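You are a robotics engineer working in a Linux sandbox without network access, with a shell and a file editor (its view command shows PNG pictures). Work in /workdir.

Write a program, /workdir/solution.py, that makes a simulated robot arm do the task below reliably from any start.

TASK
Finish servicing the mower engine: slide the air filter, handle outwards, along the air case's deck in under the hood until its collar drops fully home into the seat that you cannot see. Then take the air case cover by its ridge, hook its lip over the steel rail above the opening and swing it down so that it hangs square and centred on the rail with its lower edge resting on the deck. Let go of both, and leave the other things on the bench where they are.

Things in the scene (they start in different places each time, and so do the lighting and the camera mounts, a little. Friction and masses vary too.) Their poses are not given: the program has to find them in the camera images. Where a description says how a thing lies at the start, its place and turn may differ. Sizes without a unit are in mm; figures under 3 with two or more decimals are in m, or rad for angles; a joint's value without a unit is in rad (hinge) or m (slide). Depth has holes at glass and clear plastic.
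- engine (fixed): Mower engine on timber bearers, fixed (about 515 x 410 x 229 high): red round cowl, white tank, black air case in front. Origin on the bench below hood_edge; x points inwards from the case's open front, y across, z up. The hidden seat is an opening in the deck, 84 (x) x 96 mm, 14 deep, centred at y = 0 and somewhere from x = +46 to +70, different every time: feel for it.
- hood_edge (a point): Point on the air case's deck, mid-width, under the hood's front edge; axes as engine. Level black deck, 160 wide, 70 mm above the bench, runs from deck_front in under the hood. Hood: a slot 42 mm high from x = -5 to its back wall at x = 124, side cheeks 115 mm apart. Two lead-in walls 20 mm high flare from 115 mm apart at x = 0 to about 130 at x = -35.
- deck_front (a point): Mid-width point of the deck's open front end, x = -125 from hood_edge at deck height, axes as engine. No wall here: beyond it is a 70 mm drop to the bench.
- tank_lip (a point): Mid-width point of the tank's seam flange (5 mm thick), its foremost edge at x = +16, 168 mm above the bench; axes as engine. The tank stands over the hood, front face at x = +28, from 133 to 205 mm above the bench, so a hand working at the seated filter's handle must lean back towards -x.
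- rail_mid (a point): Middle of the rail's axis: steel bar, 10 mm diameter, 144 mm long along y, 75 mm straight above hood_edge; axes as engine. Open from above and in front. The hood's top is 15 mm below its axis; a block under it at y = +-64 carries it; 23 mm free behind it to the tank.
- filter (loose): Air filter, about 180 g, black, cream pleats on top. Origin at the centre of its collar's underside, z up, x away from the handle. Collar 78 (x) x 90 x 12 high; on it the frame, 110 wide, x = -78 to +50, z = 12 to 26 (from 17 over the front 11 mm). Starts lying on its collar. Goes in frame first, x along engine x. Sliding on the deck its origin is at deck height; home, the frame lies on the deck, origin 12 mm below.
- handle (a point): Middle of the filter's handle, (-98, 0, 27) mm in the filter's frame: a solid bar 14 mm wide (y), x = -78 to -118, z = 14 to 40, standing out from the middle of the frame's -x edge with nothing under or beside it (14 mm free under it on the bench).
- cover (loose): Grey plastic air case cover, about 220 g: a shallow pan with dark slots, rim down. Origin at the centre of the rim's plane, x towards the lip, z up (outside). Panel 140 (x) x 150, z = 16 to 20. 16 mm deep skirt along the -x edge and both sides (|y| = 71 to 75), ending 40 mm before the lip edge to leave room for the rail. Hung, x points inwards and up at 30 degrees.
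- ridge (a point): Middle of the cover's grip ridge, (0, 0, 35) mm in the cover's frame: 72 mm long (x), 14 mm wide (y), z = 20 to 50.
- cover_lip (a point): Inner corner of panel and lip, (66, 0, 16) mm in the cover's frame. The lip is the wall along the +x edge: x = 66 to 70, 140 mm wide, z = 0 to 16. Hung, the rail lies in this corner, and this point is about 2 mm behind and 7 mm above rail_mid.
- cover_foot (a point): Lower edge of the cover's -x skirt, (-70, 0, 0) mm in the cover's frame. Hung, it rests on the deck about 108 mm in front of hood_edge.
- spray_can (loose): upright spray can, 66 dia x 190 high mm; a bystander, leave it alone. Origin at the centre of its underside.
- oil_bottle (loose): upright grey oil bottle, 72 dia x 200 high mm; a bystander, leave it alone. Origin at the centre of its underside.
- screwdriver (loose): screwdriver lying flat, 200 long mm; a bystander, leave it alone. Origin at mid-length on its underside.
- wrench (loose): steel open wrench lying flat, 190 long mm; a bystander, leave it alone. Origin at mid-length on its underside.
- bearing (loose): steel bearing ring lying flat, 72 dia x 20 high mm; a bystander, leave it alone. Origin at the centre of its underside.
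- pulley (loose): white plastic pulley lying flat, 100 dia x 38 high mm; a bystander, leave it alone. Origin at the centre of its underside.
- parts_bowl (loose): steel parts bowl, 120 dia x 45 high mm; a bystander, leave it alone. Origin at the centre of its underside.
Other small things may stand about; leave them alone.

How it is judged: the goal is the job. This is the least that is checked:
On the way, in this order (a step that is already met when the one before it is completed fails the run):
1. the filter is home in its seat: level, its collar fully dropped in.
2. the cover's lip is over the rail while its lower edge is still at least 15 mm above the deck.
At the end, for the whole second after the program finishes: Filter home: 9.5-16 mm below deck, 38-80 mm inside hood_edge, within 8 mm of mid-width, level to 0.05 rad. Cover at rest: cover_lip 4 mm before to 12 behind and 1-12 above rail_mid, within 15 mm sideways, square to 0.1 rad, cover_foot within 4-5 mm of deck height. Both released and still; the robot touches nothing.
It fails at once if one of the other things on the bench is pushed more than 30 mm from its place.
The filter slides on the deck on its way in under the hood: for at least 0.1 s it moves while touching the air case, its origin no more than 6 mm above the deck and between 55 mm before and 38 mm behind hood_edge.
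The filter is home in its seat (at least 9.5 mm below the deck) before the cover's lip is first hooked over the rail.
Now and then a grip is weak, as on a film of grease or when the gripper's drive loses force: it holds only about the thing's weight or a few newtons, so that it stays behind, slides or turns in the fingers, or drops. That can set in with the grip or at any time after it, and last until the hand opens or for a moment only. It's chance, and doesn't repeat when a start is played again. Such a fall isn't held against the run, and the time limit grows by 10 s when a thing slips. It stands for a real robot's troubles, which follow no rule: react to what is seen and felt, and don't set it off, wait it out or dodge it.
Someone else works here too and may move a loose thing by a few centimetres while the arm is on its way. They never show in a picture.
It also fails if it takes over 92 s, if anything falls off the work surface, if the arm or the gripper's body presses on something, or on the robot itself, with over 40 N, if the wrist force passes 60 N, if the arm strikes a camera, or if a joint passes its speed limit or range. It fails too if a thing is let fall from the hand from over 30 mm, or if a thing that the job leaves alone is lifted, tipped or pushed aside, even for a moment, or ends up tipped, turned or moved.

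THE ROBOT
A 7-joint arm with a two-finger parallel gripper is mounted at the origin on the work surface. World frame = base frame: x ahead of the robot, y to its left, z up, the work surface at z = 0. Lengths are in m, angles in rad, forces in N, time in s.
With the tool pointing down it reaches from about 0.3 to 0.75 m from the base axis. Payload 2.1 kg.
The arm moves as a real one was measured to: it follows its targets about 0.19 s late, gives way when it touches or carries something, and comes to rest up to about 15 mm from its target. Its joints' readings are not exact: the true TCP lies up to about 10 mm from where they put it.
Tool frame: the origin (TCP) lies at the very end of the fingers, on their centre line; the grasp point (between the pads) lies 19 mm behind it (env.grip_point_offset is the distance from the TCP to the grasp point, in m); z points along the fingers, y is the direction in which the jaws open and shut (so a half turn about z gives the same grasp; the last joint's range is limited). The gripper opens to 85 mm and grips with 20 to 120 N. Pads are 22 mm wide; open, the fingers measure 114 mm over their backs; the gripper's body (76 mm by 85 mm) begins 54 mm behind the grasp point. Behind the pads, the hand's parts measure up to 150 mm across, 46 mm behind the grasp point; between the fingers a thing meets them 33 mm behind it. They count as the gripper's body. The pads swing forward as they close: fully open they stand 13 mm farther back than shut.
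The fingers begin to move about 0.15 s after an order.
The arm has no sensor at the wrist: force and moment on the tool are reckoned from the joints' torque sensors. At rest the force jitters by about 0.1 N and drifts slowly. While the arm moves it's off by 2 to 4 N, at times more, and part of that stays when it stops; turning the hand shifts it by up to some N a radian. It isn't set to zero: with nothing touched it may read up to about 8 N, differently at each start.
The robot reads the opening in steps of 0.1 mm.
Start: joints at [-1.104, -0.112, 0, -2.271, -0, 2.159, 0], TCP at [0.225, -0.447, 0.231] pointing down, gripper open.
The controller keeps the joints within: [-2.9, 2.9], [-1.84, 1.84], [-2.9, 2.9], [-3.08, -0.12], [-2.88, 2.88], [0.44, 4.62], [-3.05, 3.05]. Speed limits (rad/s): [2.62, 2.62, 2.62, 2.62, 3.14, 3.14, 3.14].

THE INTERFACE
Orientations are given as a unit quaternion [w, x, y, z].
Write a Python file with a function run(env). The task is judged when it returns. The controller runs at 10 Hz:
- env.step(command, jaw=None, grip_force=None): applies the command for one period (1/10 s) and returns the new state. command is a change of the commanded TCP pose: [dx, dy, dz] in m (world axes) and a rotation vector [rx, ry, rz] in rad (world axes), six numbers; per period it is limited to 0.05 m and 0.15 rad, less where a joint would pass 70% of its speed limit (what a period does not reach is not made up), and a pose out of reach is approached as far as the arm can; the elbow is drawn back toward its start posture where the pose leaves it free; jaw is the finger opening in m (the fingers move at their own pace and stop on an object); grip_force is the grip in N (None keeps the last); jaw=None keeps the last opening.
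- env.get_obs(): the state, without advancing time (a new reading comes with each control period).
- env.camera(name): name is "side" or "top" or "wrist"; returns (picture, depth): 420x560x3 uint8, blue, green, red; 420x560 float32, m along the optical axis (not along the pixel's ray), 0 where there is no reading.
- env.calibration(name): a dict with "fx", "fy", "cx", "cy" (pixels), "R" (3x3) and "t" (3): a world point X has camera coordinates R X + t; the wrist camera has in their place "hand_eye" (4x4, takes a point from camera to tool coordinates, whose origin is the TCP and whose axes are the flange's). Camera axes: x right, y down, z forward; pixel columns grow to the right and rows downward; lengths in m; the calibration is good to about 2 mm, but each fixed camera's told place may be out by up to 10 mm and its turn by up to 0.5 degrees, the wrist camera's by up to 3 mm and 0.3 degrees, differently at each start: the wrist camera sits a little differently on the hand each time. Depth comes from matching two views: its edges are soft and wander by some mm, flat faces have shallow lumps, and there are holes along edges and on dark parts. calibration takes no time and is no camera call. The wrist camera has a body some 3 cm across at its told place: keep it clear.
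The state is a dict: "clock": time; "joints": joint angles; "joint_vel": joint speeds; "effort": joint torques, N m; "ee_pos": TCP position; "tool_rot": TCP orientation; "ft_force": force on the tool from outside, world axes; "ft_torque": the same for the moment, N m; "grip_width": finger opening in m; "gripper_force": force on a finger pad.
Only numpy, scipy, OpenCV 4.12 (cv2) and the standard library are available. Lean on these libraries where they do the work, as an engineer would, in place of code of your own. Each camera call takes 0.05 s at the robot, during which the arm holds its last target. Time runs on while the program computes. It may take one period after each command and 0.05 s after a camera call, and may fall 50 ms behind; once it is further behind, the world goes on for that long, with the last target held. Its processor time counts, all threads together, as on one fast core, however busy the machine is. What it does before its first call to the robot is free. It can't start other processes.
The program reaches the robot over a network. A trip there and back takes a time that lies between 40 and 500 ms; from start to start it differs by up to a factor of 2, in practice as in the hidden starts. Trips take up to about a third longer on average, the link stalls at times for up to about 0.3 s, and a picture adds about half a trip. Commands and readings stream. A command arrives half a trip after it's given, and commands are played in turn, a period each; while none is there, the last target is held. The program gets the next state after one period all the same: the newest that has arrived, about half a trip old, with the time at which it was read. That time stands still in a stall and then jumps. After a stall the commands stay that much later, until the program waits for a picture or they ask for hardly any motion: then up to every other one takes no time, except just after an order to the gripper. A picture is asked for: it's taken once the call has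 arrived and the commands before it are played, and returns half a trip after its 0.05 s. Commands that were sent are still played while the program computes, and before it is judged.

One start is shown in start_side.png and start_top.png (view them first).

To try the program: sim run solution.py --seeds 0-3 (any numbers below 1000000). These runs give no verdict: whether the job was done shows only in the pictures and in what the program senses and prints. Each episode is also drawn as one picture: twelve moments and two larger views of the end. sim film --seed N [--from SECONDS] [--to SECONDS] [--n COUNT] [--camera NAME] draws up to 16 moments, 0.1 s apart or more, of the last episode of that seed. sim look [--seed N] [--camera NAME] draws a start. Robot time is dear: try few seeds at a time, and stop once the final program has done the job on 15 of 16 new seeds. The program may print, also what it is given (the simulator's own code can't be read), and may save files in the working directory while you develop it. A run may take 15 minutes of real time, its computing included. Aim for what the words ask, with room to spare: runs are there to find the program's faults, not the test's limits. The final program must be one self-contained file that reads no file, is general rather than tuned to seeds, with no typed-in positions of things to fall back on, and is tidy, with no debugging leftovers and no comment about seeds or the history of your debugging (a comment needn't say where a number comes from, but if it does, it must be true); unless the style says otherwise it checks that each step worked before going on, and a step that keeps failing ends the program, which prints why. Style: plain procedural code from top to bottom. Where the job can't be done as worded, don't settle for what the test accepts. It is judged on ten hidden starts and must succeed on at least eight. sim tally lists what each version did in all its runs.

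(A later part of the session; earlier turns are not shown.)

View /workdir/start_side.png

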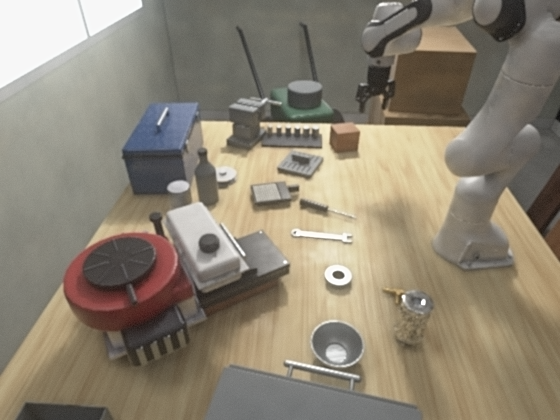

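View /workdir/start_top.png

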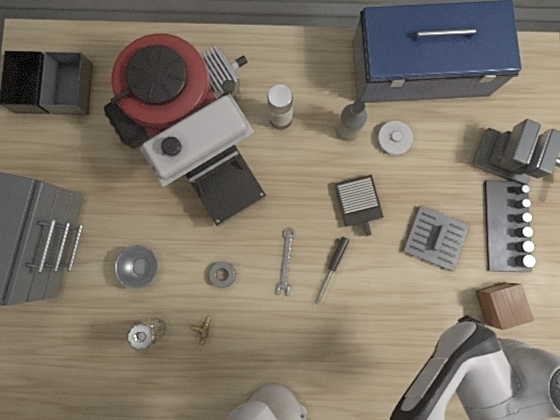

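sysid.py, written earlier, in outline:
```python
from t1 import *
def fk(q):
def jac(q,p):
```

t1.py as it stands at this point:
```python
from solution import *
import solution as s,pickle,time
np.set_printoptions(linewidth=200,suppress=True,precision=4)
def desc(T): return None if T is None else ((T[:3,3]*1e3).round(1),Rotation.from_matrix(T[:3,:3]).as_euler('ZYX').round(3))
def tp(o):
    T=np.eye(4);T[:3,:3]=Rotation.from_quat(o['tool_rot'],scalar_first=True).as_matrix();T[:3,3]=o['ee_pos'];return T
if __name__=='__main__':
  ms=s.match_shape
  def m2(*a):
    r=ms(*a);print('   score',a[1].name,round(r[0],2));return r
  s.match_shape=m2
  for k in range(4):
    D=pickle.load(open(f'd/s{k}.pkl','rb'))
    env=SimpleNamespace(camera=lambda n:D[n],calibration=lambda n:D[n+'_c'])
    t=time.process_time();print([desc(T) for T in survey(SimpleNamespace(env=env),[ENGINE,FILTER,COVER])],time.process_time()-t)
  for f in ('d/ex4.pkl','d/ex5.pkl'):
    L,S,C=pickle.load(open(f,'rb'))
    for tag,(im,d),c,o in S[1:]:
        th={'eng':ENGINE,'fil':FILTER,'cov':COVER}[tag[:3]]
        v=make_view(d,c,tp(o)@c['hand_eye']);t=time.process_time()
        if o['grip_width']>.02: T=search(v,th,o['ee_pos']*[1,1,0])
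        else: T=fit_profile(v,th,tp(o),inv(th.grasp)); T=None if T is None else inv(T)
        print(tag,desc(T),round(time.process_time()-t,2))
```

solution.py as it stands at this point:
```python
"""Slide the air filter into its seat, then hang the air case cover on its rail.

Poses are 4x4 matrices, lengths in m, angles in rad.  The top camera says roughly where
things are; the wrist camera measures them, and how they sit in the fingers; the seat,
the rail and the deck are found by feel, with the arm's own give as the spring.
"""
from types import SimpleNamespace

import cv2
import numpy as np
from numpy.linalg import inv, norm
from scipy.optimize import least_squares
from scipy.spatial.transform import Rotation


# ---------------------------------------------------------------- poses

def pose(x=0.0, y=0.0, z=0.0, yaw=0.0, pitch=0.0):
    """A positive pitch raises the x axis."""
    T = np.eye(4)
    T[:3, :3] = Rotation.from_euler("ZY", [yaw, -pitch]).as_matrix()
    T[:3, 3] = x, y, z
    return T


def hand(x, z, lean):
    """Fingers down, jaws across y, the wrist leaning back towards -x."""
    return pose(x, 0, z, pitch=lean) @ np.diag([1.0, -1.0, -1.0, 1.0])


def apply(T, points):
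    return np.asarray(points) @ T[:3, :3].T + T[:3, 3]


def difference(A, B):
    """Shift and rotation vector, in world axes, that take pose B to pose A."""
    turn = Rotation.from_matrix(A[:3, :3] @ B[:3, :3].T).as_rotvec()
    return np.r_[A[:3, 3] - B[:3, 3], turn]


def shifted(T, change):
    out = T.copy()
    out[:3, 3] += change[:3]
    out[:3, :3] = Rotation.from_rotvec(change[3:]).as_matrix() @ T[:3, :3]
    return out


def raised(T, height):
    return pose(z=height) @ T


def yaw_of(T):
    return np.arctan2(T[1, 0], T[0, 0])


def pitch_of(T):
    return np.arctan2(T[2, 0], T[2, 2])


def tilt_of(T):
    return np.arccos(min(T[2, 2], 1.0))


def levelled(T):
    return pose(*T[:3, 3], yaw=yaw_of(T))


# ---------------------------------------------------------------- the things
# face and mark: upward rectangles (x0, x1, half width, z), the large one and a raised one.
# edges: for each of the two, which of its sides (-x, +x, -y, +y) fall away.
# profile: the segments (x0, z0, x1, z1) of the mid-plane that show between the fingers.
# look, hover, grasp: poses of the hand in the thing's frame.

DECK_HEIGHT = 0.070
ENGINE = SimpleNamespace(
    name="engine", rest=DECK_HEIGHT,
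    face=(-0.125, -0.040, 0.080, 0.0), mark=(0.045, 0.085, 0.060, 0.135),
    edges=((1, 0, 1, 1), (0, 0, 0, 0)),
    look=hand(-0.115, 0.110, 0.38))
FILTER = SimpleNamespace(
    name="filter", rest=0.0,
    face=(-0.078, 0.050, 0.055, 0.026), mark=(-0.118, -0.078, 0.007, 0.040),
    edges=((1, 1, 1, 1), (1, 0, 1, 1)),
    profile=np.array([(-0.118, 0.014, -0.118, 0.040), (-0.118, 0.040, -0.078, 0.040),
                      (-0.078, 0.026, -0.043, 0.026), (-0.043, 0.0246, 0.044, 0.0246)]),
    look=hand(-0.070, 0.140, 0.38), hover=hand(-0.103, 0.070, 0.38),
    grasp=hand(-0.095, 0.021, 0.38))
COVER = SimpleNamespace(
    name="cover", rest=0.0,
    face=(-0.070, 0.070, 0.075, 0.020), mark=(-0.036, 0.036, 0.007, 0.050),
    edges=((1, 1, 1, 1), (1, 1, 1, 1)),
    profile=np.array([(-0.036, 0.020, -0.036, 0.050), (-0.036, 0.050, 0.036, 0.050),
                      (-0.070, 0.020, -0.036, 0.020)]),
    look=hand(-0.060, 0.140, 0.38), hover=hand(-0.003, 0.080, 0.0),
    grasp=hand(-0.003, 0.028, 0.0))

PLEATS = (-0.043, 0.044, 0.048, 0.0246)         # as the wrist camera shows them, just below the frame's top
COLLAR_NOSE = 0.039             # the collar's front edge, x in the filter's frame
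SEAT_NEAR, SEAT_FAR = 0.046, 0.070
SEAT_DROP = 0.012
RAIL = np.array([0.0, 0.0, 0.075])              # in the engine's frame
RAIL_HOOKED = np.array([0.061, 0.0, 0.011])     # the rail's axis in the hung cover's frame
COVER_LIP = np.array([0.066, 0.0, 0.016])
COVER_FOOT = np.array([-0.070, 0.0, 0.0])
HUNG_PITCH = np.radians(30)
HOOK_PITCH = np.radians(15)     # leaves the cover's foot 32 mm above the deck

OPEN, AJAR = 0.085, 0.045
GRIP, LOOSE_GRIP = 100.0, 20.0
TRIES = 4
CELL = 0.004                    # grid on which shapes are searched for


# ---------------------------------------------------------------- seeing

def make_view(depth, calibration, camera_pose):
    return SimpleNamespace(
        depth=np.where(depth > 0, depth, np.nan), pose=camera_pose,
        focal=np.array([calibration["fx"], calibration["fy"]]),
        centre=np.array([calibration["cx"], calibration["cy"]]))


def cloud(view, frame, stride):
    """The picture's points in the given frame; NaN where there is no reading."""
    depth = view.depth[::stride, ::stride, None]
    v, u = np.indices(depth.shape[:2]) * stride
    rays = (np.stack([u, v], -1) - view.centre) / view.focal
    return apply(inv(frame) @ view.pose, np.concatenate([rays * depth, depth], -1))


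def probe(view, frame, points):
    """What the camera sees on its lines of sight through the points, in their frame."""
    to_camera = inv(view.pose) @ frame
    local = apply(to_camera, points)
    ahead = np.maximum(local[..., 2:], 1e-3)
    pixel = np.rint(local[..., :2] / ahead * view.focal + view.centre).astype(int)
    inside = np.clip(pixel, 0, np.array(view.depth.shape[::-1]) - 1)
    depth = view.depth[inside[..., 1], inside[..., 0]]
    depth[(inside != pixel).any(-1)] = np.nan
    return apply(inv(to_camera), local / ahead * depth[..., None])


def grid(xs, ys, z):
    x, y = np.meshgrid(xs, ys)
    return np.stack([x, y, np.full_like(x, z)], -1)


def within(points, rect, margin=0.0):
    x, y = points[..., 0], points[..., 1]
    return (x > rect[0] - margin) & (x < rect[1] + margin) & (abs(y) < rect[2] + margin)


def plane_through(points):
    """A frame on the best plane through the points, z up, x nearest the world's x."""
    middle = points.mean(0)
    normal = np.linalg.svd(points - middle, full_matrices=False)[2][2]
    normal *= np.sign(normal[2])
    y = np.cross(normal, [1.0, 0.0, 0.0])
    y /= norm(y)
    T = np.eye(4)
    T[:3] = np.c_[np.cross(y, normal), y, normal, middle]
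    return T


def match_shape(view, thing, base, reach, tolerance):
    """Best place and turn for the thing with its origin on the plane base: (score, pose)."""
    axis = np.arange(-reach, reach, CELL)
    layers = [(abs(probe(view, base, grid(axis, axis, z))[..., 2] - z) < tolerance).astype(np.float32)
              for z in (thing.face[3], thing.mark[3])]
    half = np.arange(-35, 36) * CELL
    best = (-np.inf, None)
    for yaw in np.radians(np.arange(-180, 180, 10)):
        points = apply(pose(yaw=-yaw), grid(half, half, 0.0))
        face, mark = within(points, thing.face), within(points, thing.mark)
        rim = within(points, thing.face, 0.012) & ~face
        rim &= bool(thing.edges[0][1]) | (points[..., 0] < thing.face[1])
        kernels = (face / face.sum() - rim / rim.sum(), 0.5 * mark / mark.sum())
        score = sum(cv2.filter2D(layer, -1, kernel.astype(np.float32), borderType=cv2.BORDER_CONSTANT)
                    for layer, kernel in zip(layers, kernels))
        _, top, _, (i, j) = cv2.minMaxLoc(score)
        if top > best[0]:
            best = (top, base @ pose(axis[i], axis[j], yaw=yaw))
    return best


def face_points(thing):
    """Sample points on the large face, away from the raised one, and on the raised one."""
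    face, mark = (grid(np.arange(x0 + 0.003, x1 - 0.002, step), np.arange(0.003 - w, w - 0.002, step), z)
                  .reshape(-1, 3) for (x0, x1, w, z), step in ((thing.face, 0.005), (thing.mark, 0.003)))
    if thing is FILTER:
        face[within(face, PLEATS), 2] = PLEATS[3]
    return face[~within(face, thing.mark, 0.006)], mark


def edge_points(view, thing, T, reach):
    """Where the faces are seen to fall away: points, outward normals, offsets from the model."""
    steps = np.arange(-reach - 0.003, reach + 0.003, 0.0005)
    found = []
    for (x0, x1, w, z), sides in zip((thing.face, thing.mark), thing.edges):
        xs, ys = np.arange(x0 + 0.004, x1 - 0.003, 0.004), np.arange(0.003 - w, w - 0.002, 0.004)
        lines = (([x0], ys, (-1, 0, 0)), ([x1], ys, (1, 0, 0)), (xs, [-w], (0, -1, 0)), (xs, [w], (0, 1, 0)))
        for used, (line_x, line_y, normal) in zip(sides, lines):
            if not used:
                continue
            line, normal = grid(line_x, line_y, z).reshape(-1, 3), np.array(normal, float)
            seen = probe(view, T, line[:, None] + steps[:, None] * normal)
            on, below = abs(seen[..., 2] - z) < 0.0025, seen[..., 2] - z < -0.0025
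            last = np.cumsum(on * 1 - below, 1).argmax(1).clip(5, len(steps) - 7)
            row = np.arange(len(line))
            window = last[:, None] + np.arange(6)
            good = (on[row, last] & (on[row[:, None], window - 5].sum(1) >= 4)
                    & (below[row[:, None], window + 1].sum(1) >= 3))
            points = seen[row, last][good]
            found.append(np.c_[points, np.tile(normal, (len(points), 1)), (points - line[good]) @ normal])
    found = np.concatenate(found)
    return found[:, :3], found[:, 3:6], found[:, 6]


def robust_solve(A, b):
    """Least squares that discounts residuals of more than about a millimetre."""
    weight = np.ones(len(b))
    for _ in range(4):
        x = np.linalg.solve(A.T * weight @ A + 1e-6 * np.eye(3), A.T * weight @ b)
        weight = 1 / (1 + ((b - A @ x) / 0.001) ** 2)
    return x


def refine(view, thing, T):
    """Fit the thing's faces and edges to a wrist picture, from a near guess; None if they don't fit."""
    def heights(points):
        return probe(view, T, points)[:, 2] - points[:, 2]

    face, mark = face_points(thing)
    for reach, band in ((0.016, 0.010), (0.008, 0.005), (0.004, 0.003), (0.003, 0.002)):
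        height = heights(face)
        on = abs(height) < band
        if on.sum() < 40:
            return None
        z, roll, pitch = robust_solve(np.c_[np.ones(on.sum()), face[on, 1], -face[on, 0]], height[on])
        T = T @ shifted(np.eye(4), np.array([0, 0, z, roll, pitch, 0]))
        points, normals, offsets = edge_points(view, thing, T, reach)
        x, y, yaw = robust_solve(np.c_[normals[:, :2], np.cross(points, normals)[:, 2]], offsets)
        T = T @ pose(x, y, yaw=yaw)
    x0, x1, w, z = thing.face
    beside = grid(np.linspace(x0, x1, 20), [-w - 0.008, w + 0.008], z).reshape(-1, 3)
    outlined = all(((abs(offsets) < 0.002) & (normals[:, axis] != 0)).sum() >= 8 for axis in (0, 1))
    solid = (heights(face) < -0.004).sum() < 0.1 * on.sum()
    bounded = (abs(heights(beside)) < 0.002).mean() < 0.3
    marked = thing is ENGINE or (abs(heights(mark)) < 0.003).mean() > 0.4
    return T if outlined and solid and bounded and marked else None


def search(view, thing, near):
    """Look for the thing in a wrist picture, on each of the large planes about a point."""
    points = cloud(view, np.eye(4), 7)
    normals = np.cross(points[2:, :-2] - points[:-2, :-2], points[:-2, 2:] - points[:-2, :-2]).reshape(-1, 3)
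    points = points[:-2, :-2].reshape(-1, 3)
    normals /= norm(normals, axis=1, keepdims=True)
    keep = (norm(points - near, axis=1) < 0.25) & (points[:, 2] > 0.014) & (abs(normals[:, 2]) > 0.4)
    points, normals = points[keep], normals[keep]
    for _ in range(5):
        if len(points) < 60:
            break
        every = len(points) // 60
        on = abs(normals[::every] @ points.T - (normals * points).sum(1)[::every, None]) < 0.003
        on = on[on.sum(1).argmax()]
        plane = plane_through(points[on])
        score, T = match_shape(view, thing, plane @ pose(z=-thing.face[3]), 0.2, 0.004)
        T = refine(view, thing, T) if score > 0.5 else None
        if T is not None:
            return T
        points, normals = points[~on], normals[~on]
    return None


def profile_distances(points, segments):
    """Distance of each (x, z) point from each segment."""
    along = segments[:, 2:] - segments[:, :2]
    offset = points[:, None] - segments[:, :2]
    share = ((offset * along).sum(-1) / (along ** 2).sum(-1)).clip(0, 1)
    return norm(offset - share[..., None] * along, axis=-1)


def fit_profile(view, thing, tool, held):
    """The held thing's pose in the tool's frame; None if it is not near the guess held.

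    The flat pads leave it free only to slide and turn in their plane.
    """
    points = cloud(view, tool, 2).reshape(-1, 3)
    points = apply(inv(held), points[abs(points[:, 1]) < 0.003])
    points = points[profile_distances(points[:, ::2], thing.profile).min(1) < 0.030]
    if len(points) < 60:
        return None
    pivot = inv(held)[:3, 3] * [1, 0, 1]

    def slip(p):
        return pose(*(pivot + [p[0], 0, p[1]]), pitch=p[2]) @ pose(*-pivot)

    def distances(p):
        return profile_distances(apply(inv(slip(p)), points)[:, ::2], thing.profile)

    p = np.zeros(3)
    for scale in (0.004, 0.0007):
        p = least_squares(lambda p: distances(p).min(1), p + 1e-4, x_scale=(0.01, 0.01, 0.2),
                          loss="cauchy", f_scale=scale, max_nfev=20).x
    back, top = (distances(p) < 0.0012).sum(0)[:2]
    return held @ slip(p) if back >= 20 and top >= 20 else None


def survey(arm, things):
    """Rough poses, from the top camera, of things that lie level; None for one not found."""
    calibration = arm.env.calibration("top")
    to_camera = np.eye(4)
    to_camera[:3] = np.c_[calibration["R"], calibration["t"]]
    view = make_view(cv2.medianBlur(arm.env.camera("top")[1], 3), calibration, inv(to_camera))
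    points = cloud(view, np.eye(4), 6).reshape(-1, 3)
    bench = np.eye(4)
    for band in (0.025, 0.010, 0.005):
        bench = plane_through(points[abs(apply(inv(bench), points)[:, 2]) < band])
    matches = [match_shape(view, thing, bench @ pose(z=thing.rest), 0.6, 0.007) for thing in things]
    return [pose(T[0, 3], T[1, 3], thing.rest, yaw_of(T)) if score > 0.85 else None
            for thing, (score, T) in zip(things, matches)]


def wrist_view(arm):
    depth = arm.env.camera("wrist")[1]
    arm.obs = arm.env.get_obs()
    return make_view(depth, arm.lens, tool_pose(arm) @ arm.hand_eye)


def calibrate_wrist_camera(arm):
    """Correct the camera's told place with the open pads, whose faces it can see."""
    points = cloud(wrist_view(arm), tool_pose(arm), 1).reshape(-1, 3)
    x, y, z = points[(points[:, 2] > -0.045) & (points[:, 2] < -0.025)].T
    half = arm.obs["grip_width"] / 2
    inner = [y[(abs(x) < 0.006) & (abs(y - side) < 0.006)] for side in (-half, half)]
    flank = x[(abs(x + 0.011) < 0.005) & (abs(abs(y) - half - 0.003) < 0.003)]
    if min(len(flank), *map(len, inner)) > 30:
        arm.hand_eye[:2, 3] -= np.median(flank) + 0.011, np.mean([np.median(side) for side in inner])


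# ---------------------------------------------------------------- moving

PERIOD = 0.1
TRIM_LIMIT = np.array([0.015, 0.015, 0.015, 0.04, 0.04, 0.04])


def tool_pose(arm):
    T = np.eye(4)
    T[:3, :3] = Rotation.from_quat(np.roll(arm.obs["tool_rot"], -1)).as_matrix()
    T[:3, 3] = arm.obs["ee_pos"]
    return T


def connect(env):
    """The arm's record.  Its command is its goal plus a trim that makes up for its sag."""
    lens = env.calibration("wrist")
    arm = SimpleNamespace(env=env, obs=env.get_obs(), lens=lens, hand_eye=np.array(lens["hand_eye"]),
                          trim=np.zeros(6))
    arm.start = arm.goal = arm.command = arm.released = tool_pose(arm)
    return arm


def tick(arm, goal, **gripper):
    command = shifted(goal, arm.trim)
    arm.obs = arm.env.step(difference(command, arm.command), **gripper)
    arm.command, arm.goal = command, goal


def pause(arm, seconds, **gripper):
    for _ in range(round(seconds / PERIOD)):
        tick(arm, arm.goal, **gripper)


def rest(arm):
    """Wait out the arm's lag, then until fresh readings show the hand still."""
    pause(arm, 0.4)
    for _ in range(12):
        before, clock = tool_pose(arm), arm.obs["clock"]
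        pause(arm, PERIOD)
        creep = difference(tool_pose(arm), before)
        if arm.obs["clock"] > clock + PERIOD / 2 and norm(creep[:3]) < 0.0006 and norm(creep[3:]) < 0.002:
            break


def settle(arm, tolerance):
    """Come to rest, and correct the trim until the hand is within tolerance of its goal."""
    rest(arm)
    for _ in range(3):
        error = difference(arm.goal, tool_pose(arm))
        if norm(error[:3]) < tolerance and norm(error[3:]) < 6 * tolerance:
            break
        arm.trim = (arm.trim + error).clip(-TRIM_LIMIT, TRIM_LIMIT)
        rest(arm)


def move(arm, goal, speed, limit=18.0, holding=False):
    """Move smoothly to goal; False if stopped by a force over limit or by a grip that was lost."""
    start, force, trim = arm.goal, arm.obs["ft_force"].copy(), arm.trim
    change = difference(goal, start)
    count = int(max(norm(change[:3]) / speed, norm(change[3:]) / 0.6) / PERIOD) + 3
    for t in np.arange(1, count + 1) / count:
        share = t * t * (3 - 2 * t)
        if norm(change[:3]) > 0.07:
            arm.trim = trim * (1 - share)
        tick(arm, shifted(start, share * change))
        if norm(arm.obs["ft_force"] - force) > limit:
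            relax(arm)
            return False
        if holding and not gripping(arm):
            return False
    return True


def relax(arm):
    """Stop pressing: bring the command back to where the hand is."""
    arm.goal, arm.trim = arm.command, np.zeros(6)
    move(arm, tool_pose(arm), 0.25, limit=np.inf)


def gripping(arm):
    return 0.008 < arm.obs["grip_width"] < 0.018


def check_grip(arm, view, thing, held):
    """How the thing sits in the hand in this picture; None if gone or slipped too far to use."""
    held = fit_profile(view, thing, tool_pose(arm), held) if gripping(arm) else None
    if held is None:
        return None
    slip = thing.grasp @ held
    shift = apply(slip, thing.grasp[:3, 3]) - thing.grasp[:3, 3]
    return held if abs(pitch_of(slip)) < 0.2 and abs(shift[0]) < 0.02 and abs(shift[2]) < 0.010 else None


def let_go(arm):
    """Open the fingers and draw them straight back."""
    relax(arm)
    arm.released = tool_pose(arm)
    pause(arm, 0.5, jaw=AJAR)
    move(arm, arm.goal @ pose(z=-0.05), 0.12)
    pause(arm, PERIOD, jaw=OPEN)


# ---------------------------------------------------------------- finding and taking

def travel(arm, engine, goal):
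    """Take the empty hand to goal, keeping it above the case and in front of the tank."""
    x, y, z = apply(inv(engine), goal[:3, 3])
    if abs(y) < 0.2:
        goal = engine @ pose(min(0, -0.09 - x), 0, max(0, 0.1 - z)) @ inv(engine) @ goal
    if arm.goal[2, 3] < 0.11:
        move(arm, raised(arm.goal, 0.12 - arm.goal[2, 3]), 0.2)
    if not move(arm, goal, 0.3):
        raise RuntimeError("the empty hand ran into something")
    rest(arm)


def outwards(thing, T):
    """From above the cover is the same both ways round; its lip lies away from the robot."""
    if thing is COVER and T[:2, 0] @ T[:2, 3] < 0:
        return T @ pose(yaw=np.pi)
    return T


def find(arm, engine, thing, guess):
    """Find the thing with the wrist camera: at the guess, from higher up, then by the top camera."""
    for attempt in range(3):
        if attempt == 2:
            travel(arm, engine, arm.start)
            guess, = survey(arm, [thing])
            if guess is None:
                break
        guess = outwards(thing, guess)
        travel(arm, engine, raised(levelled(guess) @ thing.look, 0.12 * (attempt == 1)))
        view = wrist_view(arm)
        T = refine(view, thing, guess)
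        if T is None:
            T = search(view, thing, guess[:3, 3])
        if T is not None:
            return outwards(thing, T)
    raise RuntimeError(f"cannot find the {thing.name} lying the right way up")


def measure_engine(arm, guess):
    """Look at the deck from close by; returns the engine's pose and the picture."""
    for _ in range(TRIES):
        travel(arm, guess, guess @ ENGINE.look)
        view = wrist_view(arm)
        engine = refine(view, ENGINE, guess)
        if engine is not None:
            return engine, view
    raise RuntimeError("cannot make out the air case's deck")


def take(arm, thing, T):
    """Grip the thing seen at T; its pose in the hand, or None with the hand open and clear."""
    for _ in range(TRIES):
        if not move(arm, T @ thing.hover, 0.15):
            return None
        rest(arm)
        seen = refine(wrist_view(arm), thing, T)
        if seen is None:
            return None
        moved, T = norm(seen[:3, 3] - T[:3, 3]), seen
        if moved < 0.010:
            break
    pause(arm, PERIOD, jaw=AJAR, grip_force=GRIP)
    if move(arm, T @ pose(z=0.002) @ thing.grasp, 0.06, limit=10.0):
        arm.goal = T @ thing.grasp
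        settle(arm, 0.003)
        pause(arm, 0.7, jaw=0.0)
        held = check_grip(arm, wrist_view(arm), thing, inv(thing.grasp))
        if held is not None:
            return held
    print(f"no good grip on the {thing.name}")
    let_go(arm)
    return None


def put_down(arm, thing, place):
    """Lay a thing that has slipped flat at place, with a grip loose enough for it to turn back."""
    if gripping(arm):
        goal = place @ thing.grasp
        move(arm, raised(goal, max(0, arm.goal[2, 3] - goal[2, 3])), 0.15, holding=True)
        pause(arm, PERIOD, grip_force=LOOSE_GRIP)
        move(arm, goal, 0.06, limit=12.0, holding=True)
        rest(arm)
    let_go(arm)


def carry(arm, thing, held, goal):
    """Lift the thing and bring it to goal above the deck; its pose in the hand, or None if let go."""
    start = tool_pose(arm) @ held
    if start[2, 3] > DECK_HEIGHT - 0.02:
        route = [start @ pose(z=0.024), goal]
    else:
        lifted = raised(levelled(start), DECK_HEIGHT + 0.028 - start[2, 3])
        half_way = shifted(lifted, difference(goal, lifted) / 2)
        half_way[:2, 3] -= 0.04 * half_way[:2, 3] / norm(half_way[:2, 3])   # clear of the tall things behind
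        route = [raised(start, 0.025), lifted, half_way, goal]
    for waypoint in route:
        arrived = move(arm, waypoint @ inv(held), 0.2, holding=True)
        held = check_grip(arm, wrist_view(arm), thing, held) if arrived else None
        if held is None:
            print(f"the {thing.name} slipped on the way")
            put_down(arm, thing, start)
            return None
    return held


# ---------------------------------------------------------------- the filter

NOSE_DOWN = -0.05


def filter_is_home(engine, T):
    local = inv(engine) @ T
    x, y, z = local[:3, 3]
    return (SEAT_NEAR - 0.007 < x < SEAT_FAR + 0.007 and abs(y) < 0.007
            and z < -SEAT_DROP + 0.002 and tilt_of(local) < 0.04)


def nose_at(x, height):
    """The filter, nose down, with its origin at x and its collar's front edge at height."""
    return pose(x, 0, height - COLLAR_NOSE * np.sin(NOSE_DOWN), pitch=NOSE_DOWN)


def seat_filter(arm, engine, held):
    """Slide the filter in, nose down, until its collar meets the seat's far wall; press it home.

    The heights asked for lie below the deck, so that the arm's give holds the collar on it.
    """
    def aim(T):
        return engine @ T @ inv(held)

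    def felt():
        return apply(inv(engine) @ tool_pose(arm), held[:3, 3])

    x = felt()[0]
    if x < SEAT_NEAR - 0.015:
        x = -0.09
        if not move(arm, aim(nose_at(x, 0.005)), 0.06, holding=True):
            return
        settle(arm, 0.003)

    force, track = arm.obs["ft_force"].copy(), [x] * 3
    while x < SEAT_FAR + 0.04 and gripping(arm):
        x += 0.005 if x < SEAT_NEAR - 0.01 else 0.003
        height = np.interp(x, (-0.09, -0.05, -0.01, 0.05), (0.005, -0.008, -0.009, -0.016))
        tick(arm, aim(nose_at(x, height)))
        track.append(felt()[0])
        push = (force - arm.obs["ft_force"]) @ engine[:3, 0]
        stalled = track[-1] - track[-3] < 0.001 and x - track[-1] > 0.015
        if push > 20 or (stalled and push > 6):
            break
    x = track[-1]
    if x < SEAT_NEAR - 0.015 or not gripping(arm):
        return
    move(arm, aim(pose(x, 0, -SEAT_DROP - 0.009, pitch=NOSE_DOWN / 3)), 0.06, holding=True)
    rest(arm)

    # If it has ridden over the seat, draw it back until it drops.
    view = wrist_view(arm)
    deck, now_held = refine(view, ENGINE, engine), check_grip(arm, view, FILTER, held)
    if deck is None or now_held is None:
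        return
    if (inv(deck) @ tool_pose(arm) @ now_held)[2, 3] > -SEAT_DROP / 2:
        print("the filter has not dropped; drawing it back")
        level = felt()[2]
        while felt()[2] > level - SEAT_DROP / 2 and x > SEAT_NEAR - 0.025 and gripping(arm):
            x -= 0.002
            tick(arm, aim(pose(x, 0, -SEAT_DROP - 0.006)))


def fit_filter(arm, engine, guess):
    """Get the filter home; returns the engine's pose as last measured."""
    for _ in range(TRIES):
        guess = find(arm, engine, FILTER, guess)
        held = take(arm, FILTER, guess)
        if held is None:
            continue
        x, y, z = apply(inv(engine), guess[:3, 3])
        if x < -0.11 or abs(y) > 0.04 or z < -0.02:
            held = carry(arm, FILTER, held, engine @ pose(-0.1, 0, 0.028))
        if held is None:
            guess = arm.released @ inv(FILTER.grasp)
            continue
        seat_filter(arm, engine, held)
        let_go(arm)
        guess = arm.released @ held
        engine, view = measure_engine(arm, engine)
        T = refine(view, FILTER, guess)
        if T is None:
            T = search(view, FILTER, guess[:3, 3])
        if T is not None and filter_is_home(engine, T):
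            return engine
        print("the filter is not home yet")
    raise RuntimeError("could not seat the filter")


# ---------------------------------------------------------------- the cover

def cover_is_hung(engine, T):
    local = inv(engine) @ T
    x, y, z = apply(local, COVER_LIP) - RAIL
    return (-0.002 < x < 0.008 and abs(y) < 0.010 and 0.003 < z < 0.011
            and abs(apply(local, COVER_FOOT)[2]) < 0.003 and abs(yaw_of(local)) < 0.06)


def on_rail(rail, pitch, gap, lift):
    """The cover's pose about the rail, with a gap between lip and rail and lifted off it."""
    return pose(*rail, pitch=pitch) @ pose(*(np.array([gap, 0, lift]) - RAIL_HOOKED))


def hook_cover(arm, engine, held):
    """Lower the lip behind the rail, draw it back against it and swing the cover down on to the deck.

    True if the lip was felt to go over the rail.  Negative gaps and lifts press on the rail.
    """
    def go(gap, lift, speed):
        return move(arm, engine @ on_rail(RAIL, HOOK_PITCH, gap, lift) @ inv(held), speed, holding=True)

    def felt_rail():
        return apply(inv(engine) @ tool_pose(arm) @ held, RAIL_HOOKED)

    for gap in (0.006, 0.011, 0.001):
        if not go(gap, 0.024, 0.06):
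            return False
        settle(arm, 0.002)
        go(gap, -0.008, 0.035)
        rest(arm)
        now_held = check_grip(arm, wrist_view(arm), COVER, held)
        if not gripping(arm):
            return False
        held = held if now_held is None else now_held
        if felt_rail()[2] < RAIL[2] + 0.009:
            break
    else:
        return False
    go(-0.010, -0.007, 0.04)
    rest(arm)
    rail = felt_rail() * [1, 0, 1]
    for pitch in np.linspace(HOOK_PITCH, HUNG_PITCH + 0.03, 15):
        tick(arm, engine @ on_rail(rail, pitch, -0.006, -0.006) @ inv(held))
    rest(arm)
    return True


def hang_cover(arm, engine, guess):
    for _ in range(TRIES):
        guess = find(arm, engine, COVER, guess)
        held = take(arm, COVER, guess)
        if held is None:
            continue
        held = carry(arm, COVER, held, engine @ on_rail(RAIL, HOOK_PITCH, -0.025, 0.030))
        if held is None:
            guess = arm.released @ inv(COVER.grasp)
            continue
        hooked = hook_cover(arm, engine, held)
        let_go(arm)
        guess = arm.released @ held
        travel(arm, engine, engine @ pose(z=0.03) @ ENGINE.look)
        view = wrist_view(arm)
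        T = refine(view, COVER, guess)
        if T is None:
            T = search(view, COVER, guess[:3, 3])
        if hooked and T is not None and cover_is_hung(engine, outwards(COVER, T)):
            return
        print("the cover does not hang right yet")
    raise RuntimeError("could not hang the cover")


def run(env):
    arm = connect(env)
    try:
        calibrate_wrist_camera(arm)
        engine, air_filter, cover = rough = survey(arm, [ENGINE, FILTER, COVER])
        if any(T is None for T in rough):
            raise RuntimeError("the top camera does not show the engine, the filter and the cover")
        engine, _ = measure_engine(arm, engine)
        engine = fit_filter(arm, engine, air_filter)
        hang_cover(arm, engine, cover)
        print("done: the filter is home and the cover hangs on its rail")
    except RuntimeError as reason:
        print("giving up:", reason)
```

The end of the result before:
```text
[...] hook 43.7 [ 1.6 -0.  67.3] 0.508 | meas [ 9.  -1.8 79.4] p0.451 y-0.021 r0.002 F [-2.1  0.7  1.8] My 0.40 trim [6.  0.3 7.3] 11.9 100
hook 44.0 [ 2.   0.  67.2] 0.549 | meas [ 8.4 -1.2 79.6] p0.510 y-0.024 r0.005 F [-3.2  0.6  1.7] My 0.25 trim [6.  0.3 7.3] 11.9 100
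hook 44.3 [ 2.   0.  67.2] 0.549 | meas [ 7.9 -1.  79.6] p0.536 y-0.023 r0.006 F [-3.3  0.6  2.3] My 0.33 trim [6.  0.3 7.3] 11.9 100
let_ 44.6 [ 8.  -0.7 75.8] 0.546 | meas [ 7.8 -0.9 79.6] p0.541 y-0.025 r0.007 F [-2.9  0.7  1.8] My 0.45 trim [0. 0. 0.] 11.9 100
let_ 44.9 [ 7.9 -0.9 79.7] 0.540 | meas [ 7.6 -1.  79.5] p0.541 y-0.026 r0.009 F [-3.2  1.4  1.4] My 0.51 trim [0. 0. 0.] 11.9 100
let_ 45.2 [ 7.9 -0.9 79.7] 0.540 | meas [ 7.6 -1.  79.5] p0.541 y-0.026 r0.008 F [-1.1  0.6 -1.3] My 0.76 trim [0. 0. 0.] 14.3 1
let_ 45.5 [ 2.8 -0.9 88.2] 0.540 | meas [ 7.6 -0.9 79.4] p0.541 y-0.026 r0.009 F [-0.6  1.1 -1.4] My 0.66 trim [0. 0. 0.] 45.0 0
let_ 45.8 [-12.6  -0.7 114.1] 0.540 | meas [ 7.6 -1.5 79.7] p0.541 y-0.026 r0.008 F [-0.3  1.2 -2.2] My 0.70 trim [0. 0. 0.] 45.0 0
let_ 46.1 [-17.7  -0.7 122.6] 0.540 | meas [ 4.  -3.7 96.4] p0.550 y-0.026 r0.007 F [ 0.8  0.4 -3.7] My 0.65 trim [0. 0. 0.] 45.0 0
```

```bash
cd /workdir; cat > s6.py <<'E'
from sysid import *
np.set_printoptions(linewidth=220,suppress=True,precision=2)
q0=np.array([-1.104,-.112,0,-2.271,0,2.159,0]);W=np.array([0,1,1,1,1,1,0])
def fj(q):
    R=np.eye(3);o=np.zeros(3);Z=[];O=[]
    for (a,d,al),t in zip(DH,q):
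        o=o+a*R[:,0];c,s=np.cos(t),np.sin(t);ca=1-abs(al)
        R=R@np.array([[c,-s,0],[s*ca,c*ca,-al],[s*al,c*al,ca]]);o=o+d*R[:,2];Z.append(R[:,2]);O.append(o)
    T=np.eye(4);T[:3,:3]=R;T[:3,3]=o+.2804*R[:,2];Z=np.array(Z)
    return T,np.r_[np.cross(Z,T[:3,3]-np.array(O)).T,Z.T]
def ik(q,T):
    for i in range(3):
        F,J=fj(q);Jp=J.T@np.linalg.inv(J@J.T+1e-5*np.eye(6));q=q+Jp@difference(T,F)+(i==0)*.06*(np.eye(7)-Jp@J)@(W*(q0-q))
    return q
for f,n in(('d/r8.pkl',190),('d/r9.pkl',400),('d/r6.pkl',500)):
    r=load(f)[:n];q=q0;Q=[]
    for T,o,_ in r: q=ik(q,T);Q.append(q)
    print(f,np.sqrt(((np.array(Q)[:-3]-np.array([o['joints'] for T,o,_ in r])[3:])**2).mean(0)),abs(np.diff(Q,axis=0)).max()*10)
def trial(F,E,lean):
    g=hand(-.1,.022,lean);H=inv(g);li=raised(F,.098);go=E@pose(-.1,0,.028);hw=shifted(li,difference(go,li)/2);hw[:2,3]-=.04*hw[:2,3]/norm(hw[:2,3])
    way=[(E@hand(-.1,.11,.3),.3,7),(F@hand(-.05,.14,min(lean,.2)),.3,7),(F@hand(-.103,.07,lean),.15,7),(F@g,.06,18),(raised(F,.025)@g,.2,2),(li@g,.2,2),(hw@g,.2,2),(go@g,.2,2)]
    q=q0;T=fj(q)[0];pk=[];lim=9
    for G,v,w in way:
        ch=difference(G,T);n=int(max(norm(ch[:3])/v,norm(ch[3:])/.6)*10)+3;m=0
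        for t in np.r_[np.arange(1,n+1)/n,np.ones(w)]:
            p=ik(q,shifted(T,t*t*(3-2*t)*ch));m=max(m,abs(p-q).max()*10);q=p;lim=min(lim,q[3]+3.08)
        T=G;pk.append(m)
    return np.r_[pk,-lim]
for lean in(.38,.2,.15):
    rng=np.random.default_rng(0);R=[]
    while len(R)<60:
        x,y=rng.uniform([.40,-.42],[.67,-.03])
        if not .46<np.hypot(x,y)<.7: continue
        R.append(trial(pose(x,y,0,rng.uniform(-.45,.45)),pose(rng.uniform(.66,.71),rng.uniform(.12,.24),.07,rng.uniform(.45,.8)),lean))
    R=np.array(R);print(lean,R.max(0),(R[:,:-1].max(1)>1.8).sum(),(R[:,:-1].max(1)>1.3).sum())
E
python3 s6.py
```

```text
d/r8.pkl [0.19 0.04 0.18 0.02 0.08 0.05 0.06] 5.474006033306856
d/r9.pkl [0.02 0.02 0.03 0.02 0.02 0.02 0.02] 0.9727936890996602
d/r6.pkl [0.03 0.03 0.03 0.02 0.02 0.02 0.03] 1.0199326224992378
0.38 [0.65 0.91 7.55 4.65 2.15 5.54 1.67 3.76 0.04] 17 29
0.2 [ 0.65  0.91  0.51  1.94  2.66  0.91  0.86  0.95 -0.08] 2 2
0.15 [ 0.65  0.88  0.49  0.57  0.87  0.73  0.78  0.83 -0.12] 0 0
```

```bash
cd /workdir; python3 - <<'E'
def rep(s,a,b):
    assert s.count(a)==1,(a,s.count(a)); return s.replace(a,b)
def between(s,a,b,new):
    i=s.index(a);j=s.index(b,i);return s[:i]+new+s[j:]
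s=open('part1.py').read()
s=rep(s,"look=hand(-0.115, 0.110, 0.38))","look=hand(-0.115, 0.110, 0.33))")
s=rep(s,"""look=hand(-0.070, 0.140, 0.38), hover=hand(-0.103, 0.070, 0.38),
    grasp=hand(-0.095, 0.021, 0.38))""","""look=hand(-0.050, 0.140, 0.17), hover=hand(-0.105, 0.070, 0.17),
    grasp=hand(-0.101, 0.023, 0.17))""")
s=rep(s,"look=hand(-0.060, 0.140, 0.38), hover","look=hand(-0.010, 0.140, 0.10), hover")
s=rep(s,"# look, hover, grasp: poses of the hand in the thing's frame.\n","""# look, hover, grasp: poses of the hand in the thing's frame.  The filter is held at the far
# end of its handle, so a small lean clears rail and tank; a large one brings the arm near
# a singularity over the bench.
""")
s=rep(s,"""    face, mark = face_points(thing)
    for reach, band in ((0.016, 0.010), (0.008, 0.005), (0.004, 0.003), (0.003, 0.002)):
        height = heights(face)
""","""    face, mark = face_points(thing)
    tops = face if thing is ENGINE else np.r_[face, mark[mark[:, 1] == 0]]
    for reach, band in ((0.016, 0.010), (0.008, 0.005), (0.004, 0.003), (0.003, 0.002)):
        height = heights(tops)
""")
s=rep(s,"face[on, 1], -face[on, 0]]","tops[on, 1], -tops[on, 0]]")
s=between(s,"    face, mark = (grid(","    if thing is FILTER:","""    x0, x1, w, z = thing.face
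    face = grid(np.arange(x0 + 0.004, x1 - 0.003, 0.004), np.arange(0.005 - w, w - 0.003, 0.005), z).reshape(-1, 3)
    x0, x1, _, z = thing.mark
    mark = grid(np.arange(x0 + 0.004, x1 - 0.003, 0.002), [-0.003, 0.0, 0.003], z).reshape(-1, 3)
""")
s=rep(s,"np.r_[face, mark[mark[:, 1] == 0]]","np.r_[face, mark]")
open('part1.py','w').write(s)

s=open('part2.py').read()
s=rep(s,"                          trim=np.zeros(6))\n","                          trim=np.zeros(6))\n    arm.tare = arm.obs[\"ft_force\"].copy()\n")
s=between(s,"def move(","def relax",'''def load(arm):
    """The force on the hand, less what was read when it last stood free."""
    return arm.obs["ft_force"] - arm.tare


def move(arm, goal, speed, limit=18.0, holding=False):
    """Move smoothly to goal; False if stopped by a force over limit or by a grip that was lost."""
    start, trim = arm.goal, arm.trim
    limit = max(limit, norm(load(arm)) + 5)
    change = difference(goal, start)
    count = int(max(norm(change[:3]) / speed, norm(change[3:]) / 0.6) / PERIOD) + 3
    for t in np.arange(1, count + 1) / count:
        share = t * t * (3 - 2 * t)
        if norm(change[:3]) > 0.07:
            arm.trim = trim * (1 - share)
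        tick(arm, shifted(start, share * change))
        if norm(load(arm)) > limit:
            relax(arm)
            return False
        if holding and not gripping(arm):
            return False
    return True


def reach(arm, goal, speed):
    """Bring the hand to rest at goal in free air, making up motion that a joint's speed cap cut off."""
    for _ in range(TRIES):
        if not move(arm, goal, speed):
            return False
        rest(arm)
        error = difference(goal, tool_pose(arm))
        if norm(error[:3]) < 0.018 and norm(error[3:]) < 0.06:
            arm.tare = arm.obs["ft_force"].copy()
            return True
        arm.goal = arm.command = tool_pose(arm)
        arm.trim, speed = np.zeros(6), speed / 2
    return False


''')
s=rep(s,"""    if not move(arm, goal, 0.3):
        raise RuntimeError("the empty hand ran into something")
    rest(arm)
""","""    if not reach(arm, goal, 0.3):
        raise RuntimeError("the empty hand cannot get to where it is sent")
""")
s=between(s,"def outwards","def find",'''def facing(thing, T, heading):
    """From above the cover is the same both ways round: take the way that is nearer to heading."""
    if thing is COVER and T[:2, 0] @ heading[:2, 0] < 0:
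        return T @ pose(yaw=np.pi)
    return T


def locate(view, thing, guess):
    """The thing's pose in a wrist picture, at the guess or anywhere about it; None if not seen."""
    T = refine(view, thing, guess)
    if T is None:
        T = search(view, thing, guess[:3, 3])
    return None if T is None else facing(thing, T, guess)


''')
s=between(s,"        if attempt == 2:","    raise RuntimeError(f\"cannot find",'''        if attempt == 2:
            travel(arm, engine, arm.start)
            T, = survey(arm, [thing])
            if T is None:
                break
            guess = facing(thing, T, guess)
        travel(arm, engine, raised(levelled(guess) @ thing.look, 0.12 * (attempt == 1)))
        T = locate(wrist_view(arm), thing, guess)
        if T is not None:
            return T
''')
s=rep(s,"""        if not move(arm, T @ thing.hover, 0.15):
            return None
        rest(arm)
""","""        if not reach(arm, T @ thing.hover, 0.15):
            return None
""")
s=rep(s,"pause(arm, PERIOD, grip_force=LOOSE_GRIP)","pause(arm, PERIOD, jaw=0.0, grip_force=LOOSE_GRIP)")
s=between(s,"def carry(","    for waypoint in route:",'''def clear_of_case(engine, thing, T):
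    """The nearest pose to T from which the thing can rise without catching under the deck."""
    def from_deck(points):
        local = apply(inv(engine), points)[..., :2]
        return local - local.clip((ENGINE.face[0], -ENGINE.face[2]), (np.inf, ENGINE.face[2]))

    x0, x1, w, z = thing.face
    outline = apply(T, grid(np.linspace(x0, x1, 15), np.linspace(-w, w, 15), z))
    x, y = from_deck(T[:3, 3])
    angles = yaw_of(engine) + np.arctan2(y, x) + np.linspace(-1, 1, 9)
    for distance in np.arange(0, 0.06, 0.005):
        shifts = distance * np.c_[np.cos(angles), np.sin(angles), 0 * angles]
        gaps = [norm(from_deck(outline + shift), axis=-1).min() for shift in shifts]
        if max(gaps) > 0.014:
            break
    return pose(*shifts[np.argmax(gaps)]) @ T


def carry(arm, engine, thing, held, goal):
    """Lift the thing and bring it to goal above the deck; its pose in the hand, or None if let go."""
    start = tool_pose(arm) @ held
    if start[2, 3] > DECK_HEIGHT - 0.02:
        route = [start @ pose(z=0.030), goal]
    else:
        clear = clear_of_case(engine, thing, start)
        if not np.allclose(clear, start):
            move(arm, raised(clear, 0.006) @ inv(held), 0.06, holding=True)
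        start, lifted = clear, raised(levelled(clear), DECK_HEIGHT + 0.030 - clear[2, 3])
        half_way = shifted(lifted, difference(goal, lifted) / 2)
        half_way[:2, 3] -= 0.04 * half_way[:2, 3] / norm(half_way[:2, 3])   # clear of the tall things behind
        route = [raised(start, 0.025), lifted, half_way, goal]
''')
s=rep(s,"carry(arm, FILTER, held, engine @ pose(-0.1, 0, 0.028))","carry(arm, engine, FILTER, held, engine @ pose(-0.105, 0, 0.030))")
s=rep(s,"carry(arm, COVER, held, engine @ on_rail(RAIL, HOOK_PITCH, -0.025, 0.030))","carry(arm, engine, COVER, held, engine @ on_rail(RAIL, HOOK_PITCH, -0.008, 0.055))")
s=rep(s,"""        T = refine(view, FILTER, guess)
        if T is None:
            T = search(view, FILTER, guess[:3, 3])
""","""        T = locate(view, FILTER, guess)
""")
s=rep(s,"""        view = wrist_view(arm)
        T = refine(view, COVER, guess)
        if T is None:
            T = search(view, COVER, guess[:3, 3])
        if hooked and T is not None and cover_is_hung(engine, outwards(COVER, T)):""","""        T = locate(wrist_view(arm), COVER, guess)
        if hooked and T is not None and cover_is_hung(engine, T):""")
s=rep(s,"        hang_cover(arm, engine, cover)","        hang_cover(arm, engine, facing(COVER, cover, np.eye(4)))     # it is laid out lip away from the robot")
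s=rep(s,"""    force, track = arm.obs["ft_force"].copy(), [x] * 3""","""        arm.tare = arm.obs["ft_force"].copy()

    track = [x] * 3""").replace("settle(arm, 0.003)\n\n        arm.tare","settle(arm, 0.003)\n        arm.tare")
s=rep(s,"""push = (force - arm.obs["ft_force"]) @ engine[:3, 0]""","push = -load(arm) @ engine[:3, 0]")
s=between(s,"    for gap in (0.006","def hang_cover",'''    for gap in (0.007, 0.012, 0.002):
        if not go(gap, 0.025, 0.05):
            return False
        settle(arm, 0.0025)
        arm.tare = arm.obs["ft_force"].copy()
        go(gap, -0.006, 0.035)
        rest(arm)
        now_held = check_grip(arm, wrist_view(arm), COVER, held)
        if not gripping(arm):
            return False
        held = held if now_held is None else now_held
        if felt_rail()[2] < RAIL[2] + 0.009:
            break
    else:
        return False

    inwards = (engine @ pose(pitch=HOOK_PITCH))[:3, 0]
    while load(arm) @ inwards < 4.0 and gap > -0.025:
        gap -= 0.002
        tick(arm, engine @ on_rail(RAIL, HOOK_PITCH, gap, -0.004) @ inv(held))
    rest(arm)

    rail = felt_rail() * [1, 0, 1]
    press = pose(*-rail) @ inv(engine) @ arm.goal @ held
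    for turn in np.linspace(0, HUNG_PITCH - HOOK_PITCH + 0.02, 15):
        tick(arm, engine @ pose(*rail, pitch=turn) @ press @ inv(held))
    rest(arm)
    return True


''')
open('part2.py','w').write(s)
E
cat > mk.sh <<'E'
cat part1.py part2.py > solution.py; cat solution.py harness.py > dev.py
E
sh mk.sh; python3 t1.py | grep -v score | tail -12; sim run dev.py --seeds 3-5
```

```text
filter4 (array([-109.1,   -0. ,    2.3]), array([0.   , 0.013, 3.142])) 0.05
filter5 (array([-109. ,   -0. ,    2.3]), array([0.   , 0.007, 3.142])) 0.04
filter (array([ 528.5, -354.6,    5.2]), array([-0.386, -0.009, -0.009])) 0.11
filter2 (array([ 529.3, -354. ,    5.5]), array([-0.383, -0.01 , -0.007])) 0.11
filter3 (array([ 530.4, -353.2,    5.8]), array([-0.384, -0.013, -0.004])) 0.12
filter4 (array([-111.3,   -0. ,   21.8]), array([ 0.   , -0.366,  3.142])) 0.04
filter5 (array([-111.1,   -0. ,   21.7]), array([ 0.   , -0.381,  3.142])) 0.03
cover0 (array([582.2, -40.3,  -0.1]), array([-2.837,  0.001,  0.019])) 0.15
cover (array([582.5, -38.1,   3.2]), array([-2.843,  0.007,  0.018])) 0.13
cover2 (array([582.2, -36.7,   3.4]), array([-2.842,  0.006,  0.016])) 0.13
cover3 (array([ 4.8, -0. , 23.4]), array([0.   , 0.009, 3.142])) 0.04
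cover4 (array([ 4.7, -0. , 23.4]), array([0.   , 0.01 , 3.142])) 0.04
seed 3: ran (60.13 s, 1.32 s of it while the program computed)
  peaks (forces smoothed over 0.04 s; joint_speed as a share of its limit): {'wrist_N': 11.44, 'joint_speed': 0.41}; upsets: ['filter was moved 25 mm at 3.3 s']
  printed:
    log 12
      0.1 calibrate_wrist_camera [0.8 1.  0. ]
      1.3 survey ['[ 680.5  126.0   70.0 | y0.698 p-0.000 r0.000]', '[ 608.4  -78.3    0.0 | y-0.000 p-0.000 r0.000]', '[ 536.4 -406.3    0.0 | y3.142 p-0.000 r0.000]']
      5.3 measure_engine [ 686.1  128.3   75.2 | y0.684 p-0.002 r-0.019]
      7.5 find filter[ 601.9  -57.7    5.9 | y-0.007 p0.009 r-0.017]
     13.0 check_grip ('[-101.4   -0.0   23.5 | y0.000 p0.166 r3.142]', 11.3, 100)
     14.3 check_grip ('[-101.3   -0.0   23.5 | y0.000 p0.172 r3.142]', 11.3, 99)
     15.2 check_grip ('[-101.4   -0.0   23.4 | y0.000 p0.174 r3.142]', 11.3, 99)
     16.1 check_grip ('[-101.4   -0.0   23.4 | y0.000 p0.175 r3.142]', 11.3, 99)
     17.1 check_grip ('[-101.4   -0.0   23.4 | y0.000 p0.173 r3.142]', 11.3, 99)
     23.7 check_grip ('[-101.6   -0.0   23.4 | y0.000 p0.138 r3.142]', 11.3, 101)
     26.8 measure_engine [ 686.3  128.5   75.7 | y0.683 p0.000 r-0.020]
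     26.8 filter_is_home (True, '[  50.9   -3.1  -11.8 | y-0.001 p-0.000 r0.002]')
     29.4 find cover[ 533.5 -411.1    6.5 | y0.113 p-0.004 r-0.023]
     34.0 check_grip ('[  -3.7   -0.0   28.6 | y0.000 p0.000 r3.142]', 13.9, 8)
     34.5 check_grip ('[  -0.9   -0.0   33.0 | y0.000 p0.008 r3.142]', 13.9, 7)
     34.9 the cover slipped on the way
     38.5 find cover[ 536.0 -421.5    6.6 | y0.109 p-0.003 r-0.025]
     43.5 check_grip ('[  -4.9   -0.0   28.9 | y0.000 p-0.001 r3.142]', 11.7, 100)
     44.1 check_grip ('[  -5.1   -0.0   28.9 | y0.000 p-0.000 r3.142]', 11.7, 99)
     44.8 check_grip ('[  -5.1   -0.0   28.9 | y0.000 p-0.001 r3.142]', 11.7, 99)
     46.5 check_grip ('[  -5.2   -0.0   28.8 | y0.000 p-0.000 r3.142]', 11.7, 99)
     48.1 check_grip ('[  -5.1   -0.0   28.8 | y0.000 p0.000 r3.142]', 11.7, 99)
     51.9 check_grip ('[  -5.1   -0.0   28.9 | y0.000 p-0.004 r3.142]', 11.7, 100)
     58.8 cover_is_hung (True, 'lip', array([ 1.4, -6.7,  6.8]), 'foot', array([-108.4,   -6.5,   -0. ]), '[ -47.8   -6.6   35.0 | y-0.002 p0.523 r0.000]')
     58.8 done: the filter is home and the cover hangs on its rail
seed 4: ran (47.98 s, 0.84 s of it while the program computed)
  peaks (forces smoothed over 0.04 s; joint_speed as a share of its limit): {'wrist_N': 13.83, 'joint_speed': 0.33}
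  printed:
    log 10
      0.1 calibrate_wrist_camera [0.7 0.8 0. ]
      1.0 survey ['[ 704.7  121.7   70.0 | y0.524 p-0.000 r0.000]', '[ 656.5 -174.3    0.0 | y0.000 p-0.000 r0.000]', '[ 416.5 -234.3    0.0 | y-2.967 p-0.000 r0.000]']
      4.9 measure_engine [ 716.8  117.4   72.0 | y0.496 p0.006 r-0.018]
      6.7 find filter[ 669.9 -181.6    2.2 | y-0.019 p0.008 r-0.020]
     11.2 check_grip ('[-101.2   -0.0   23.8 | y0.000 p0.167 r3.142]', 11.7, 99)
     11.7 check_grip ('[-101.1   -0.0   23.9 | y0.000 p0.169 r3.142]', 11.7, 98)
     12.5 check_grip ('[-101.1   -0.0   23.8 | y0.000 p0.172 r3.142]', 11.7, 98)
     13.4 check_grip ('[-101.2   -0.0   23.8 | y0.000 p0.172 r3.142]', 11.7, 98)
     14.2 check_grip ('[-101.2   -0.0   23.8 | y0.000 p0.171 r3.142]', 11.7, 98)
     21.4 check_grip ('[-101.3   -0.0   23.8 | y0.000 p0.146 r3.142]', 11.7, 100)
     24.4 measure_engine [ 717.0  117.7   72.2 | y0.495 p0.006 r-0.017]
     24.4 filter_is_home (True, '[  63.6    0.2  -11.9 | y0.000 p-0.002 r0.003]')
     26.7 find cover[ 426.6 -246.5    0.7 | y0.183 p0.000 r-0.018]
     31.5 check_grip ('[  -4.3   -0.0   28.8 | y0.000 p0.001 r3.142]', 12.0, 100)
     32.0 check_grip ('[  -4.5   -0.0   28.9 | y0.000 p0.001 r3.142]', 12.0, 99)
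     32.8 check_grip ('[  -4.5   -0.0   28.8 | y0.000 p-0.001 r3.142]', 12.0, 99)
     34.3 check_grip ('[  -4.4   -0.0   28.8 | y0.000 p0.000 r3.142]', 12.0, 99)
     35.7 check_grip ('[  -4.4   -0.0   28.9 | y0.000 p0.001 r3.142]', 12.0, 99)
     39.6 check_grip ('[  -4.4   -0.0   28.9 | y0.000 p-0.002 r3.142]', 12.0, 100)
     46.6 cover_is_hung (True, 'lip', array([ 1.9, -7.4,  6.9]), 'foot', array([-1.079e+02, -7.700e+00,  1.000e-01]), '[ -47.3   -7.5   35.1 | y0.002 p0.524 r-0.001]')
     46.6 done: the filter is home and the cover hangs on its rail
seed 5: ran (50.33 s, 1.11 s of it while the program computed)
  peaks (forces smoothed over 0.04 s; joint_speed as a share of its limit): {'wrist_N': 11.84, 'joint_speed': 0.49}
  printed:
    log 11
      0.1 calibrate_wrist_camera [2.3 1.5 0. ]
      1.5 survey ['[ 662.7   98.0   70.0 | y0.524 p-0.000 r0.000]', '[ 566.7 -121.9    0.0 | y-0.524 p-0.000 r0.000]', '[ 486.7 -361.9    0.0 | y-3.142 p-0.000 r0.000]']
      5.4 measure_engine [ 669.0   96.8   72.8 | y0.571 p-0.000 r-0.015]
      8.0 find filter[ 574.3 -130.1    3.7 | y-0.521 p0.016 r-0.008]
     12.9 check_grip ('[ -99.8   -0.0   24.0 | y0.000 p0.170 r3.142]', 11.5, 99)
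     13.4 check_grip ('[ -99.8   -0.0   24.0 | y0.000 p0.177 r3.142]', 11.5, 98)
     14.1 check_grip ('[ -99.7   -0.0   23.9 | y0.000 p0.177 r3.142]', 11.5, 98)
     15.5 check_grip ('[ -99.8   -0.0   23.9 | y0.000 p0.178 r3.142]', 11.5, 98)
     16.8 check_grip ('[ -99.7   -0.0   24.0 | y0.000 p0.176 r3.142]', 11.5, 98)
     23.6 check_grip ('[ -99.8   -0.0   24.0 | y0.000 p0.145 r3.142]', 11.5, 100)
     26.6 measure_engine [ 669.2   96.3   72.6 | y0.569 p-0.000 r-0.014]
     26.6 filter_is_home (True, '[  50.2   -2.5  -11.8 | y-0.002 p-0.003 r-0.003]')
     29.2 find cover[ 490.3 -371.3    3.0 | y0.018 p-0.003 r-0.019]
     33.8 check_grip ('[  -3.4   -0.0   28.9 | y0.000 p-0.000 r3.142]', 11.9, 100)
     34.4 check_grip ('[  -3.3   -0.0   28.8 | y0.000 p-0.001 r3.142]', 11.9, 99)
     35.1 check_grip ('[  -3.5   -0.0   28.8 | y0.000 p0.000 r3.142]', 11.9, 99)
     36.6 check_grip ('[  -3.5   -0.0   28.8 | y0.000 p-0.001 r3.142]', 11.9, 99)
     38.3 check_grip ('[  -3.5   -0.0   28.8 | y0.000 p-0.000 r3.142]', 11.9, 99)
     42.0 check_grip ('[  -3.4   -0.0   28.8 | y0.000 p-0.005 r3.142]', 11.9, 100)
     49.0 cover_is_hung (True, 'lip', array([ 1.3, -5.8,  7.1]), 'foot', array([-108.4,   -6.4,    0. ]), '[ -47.8   -6.1   35.1 | y0.005 p0.525 r-0.003]')
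     49.0 done: the filter is home and the cover hangs on its rail
seed 3 drawn, picture: /workdir/pics/film_13_3.png
seed 4 drawn, picture: /workdir/pics/film_13_4.png
seed 5 drawn, picture: /workdir/pics/film_13_5.png
3 run
```

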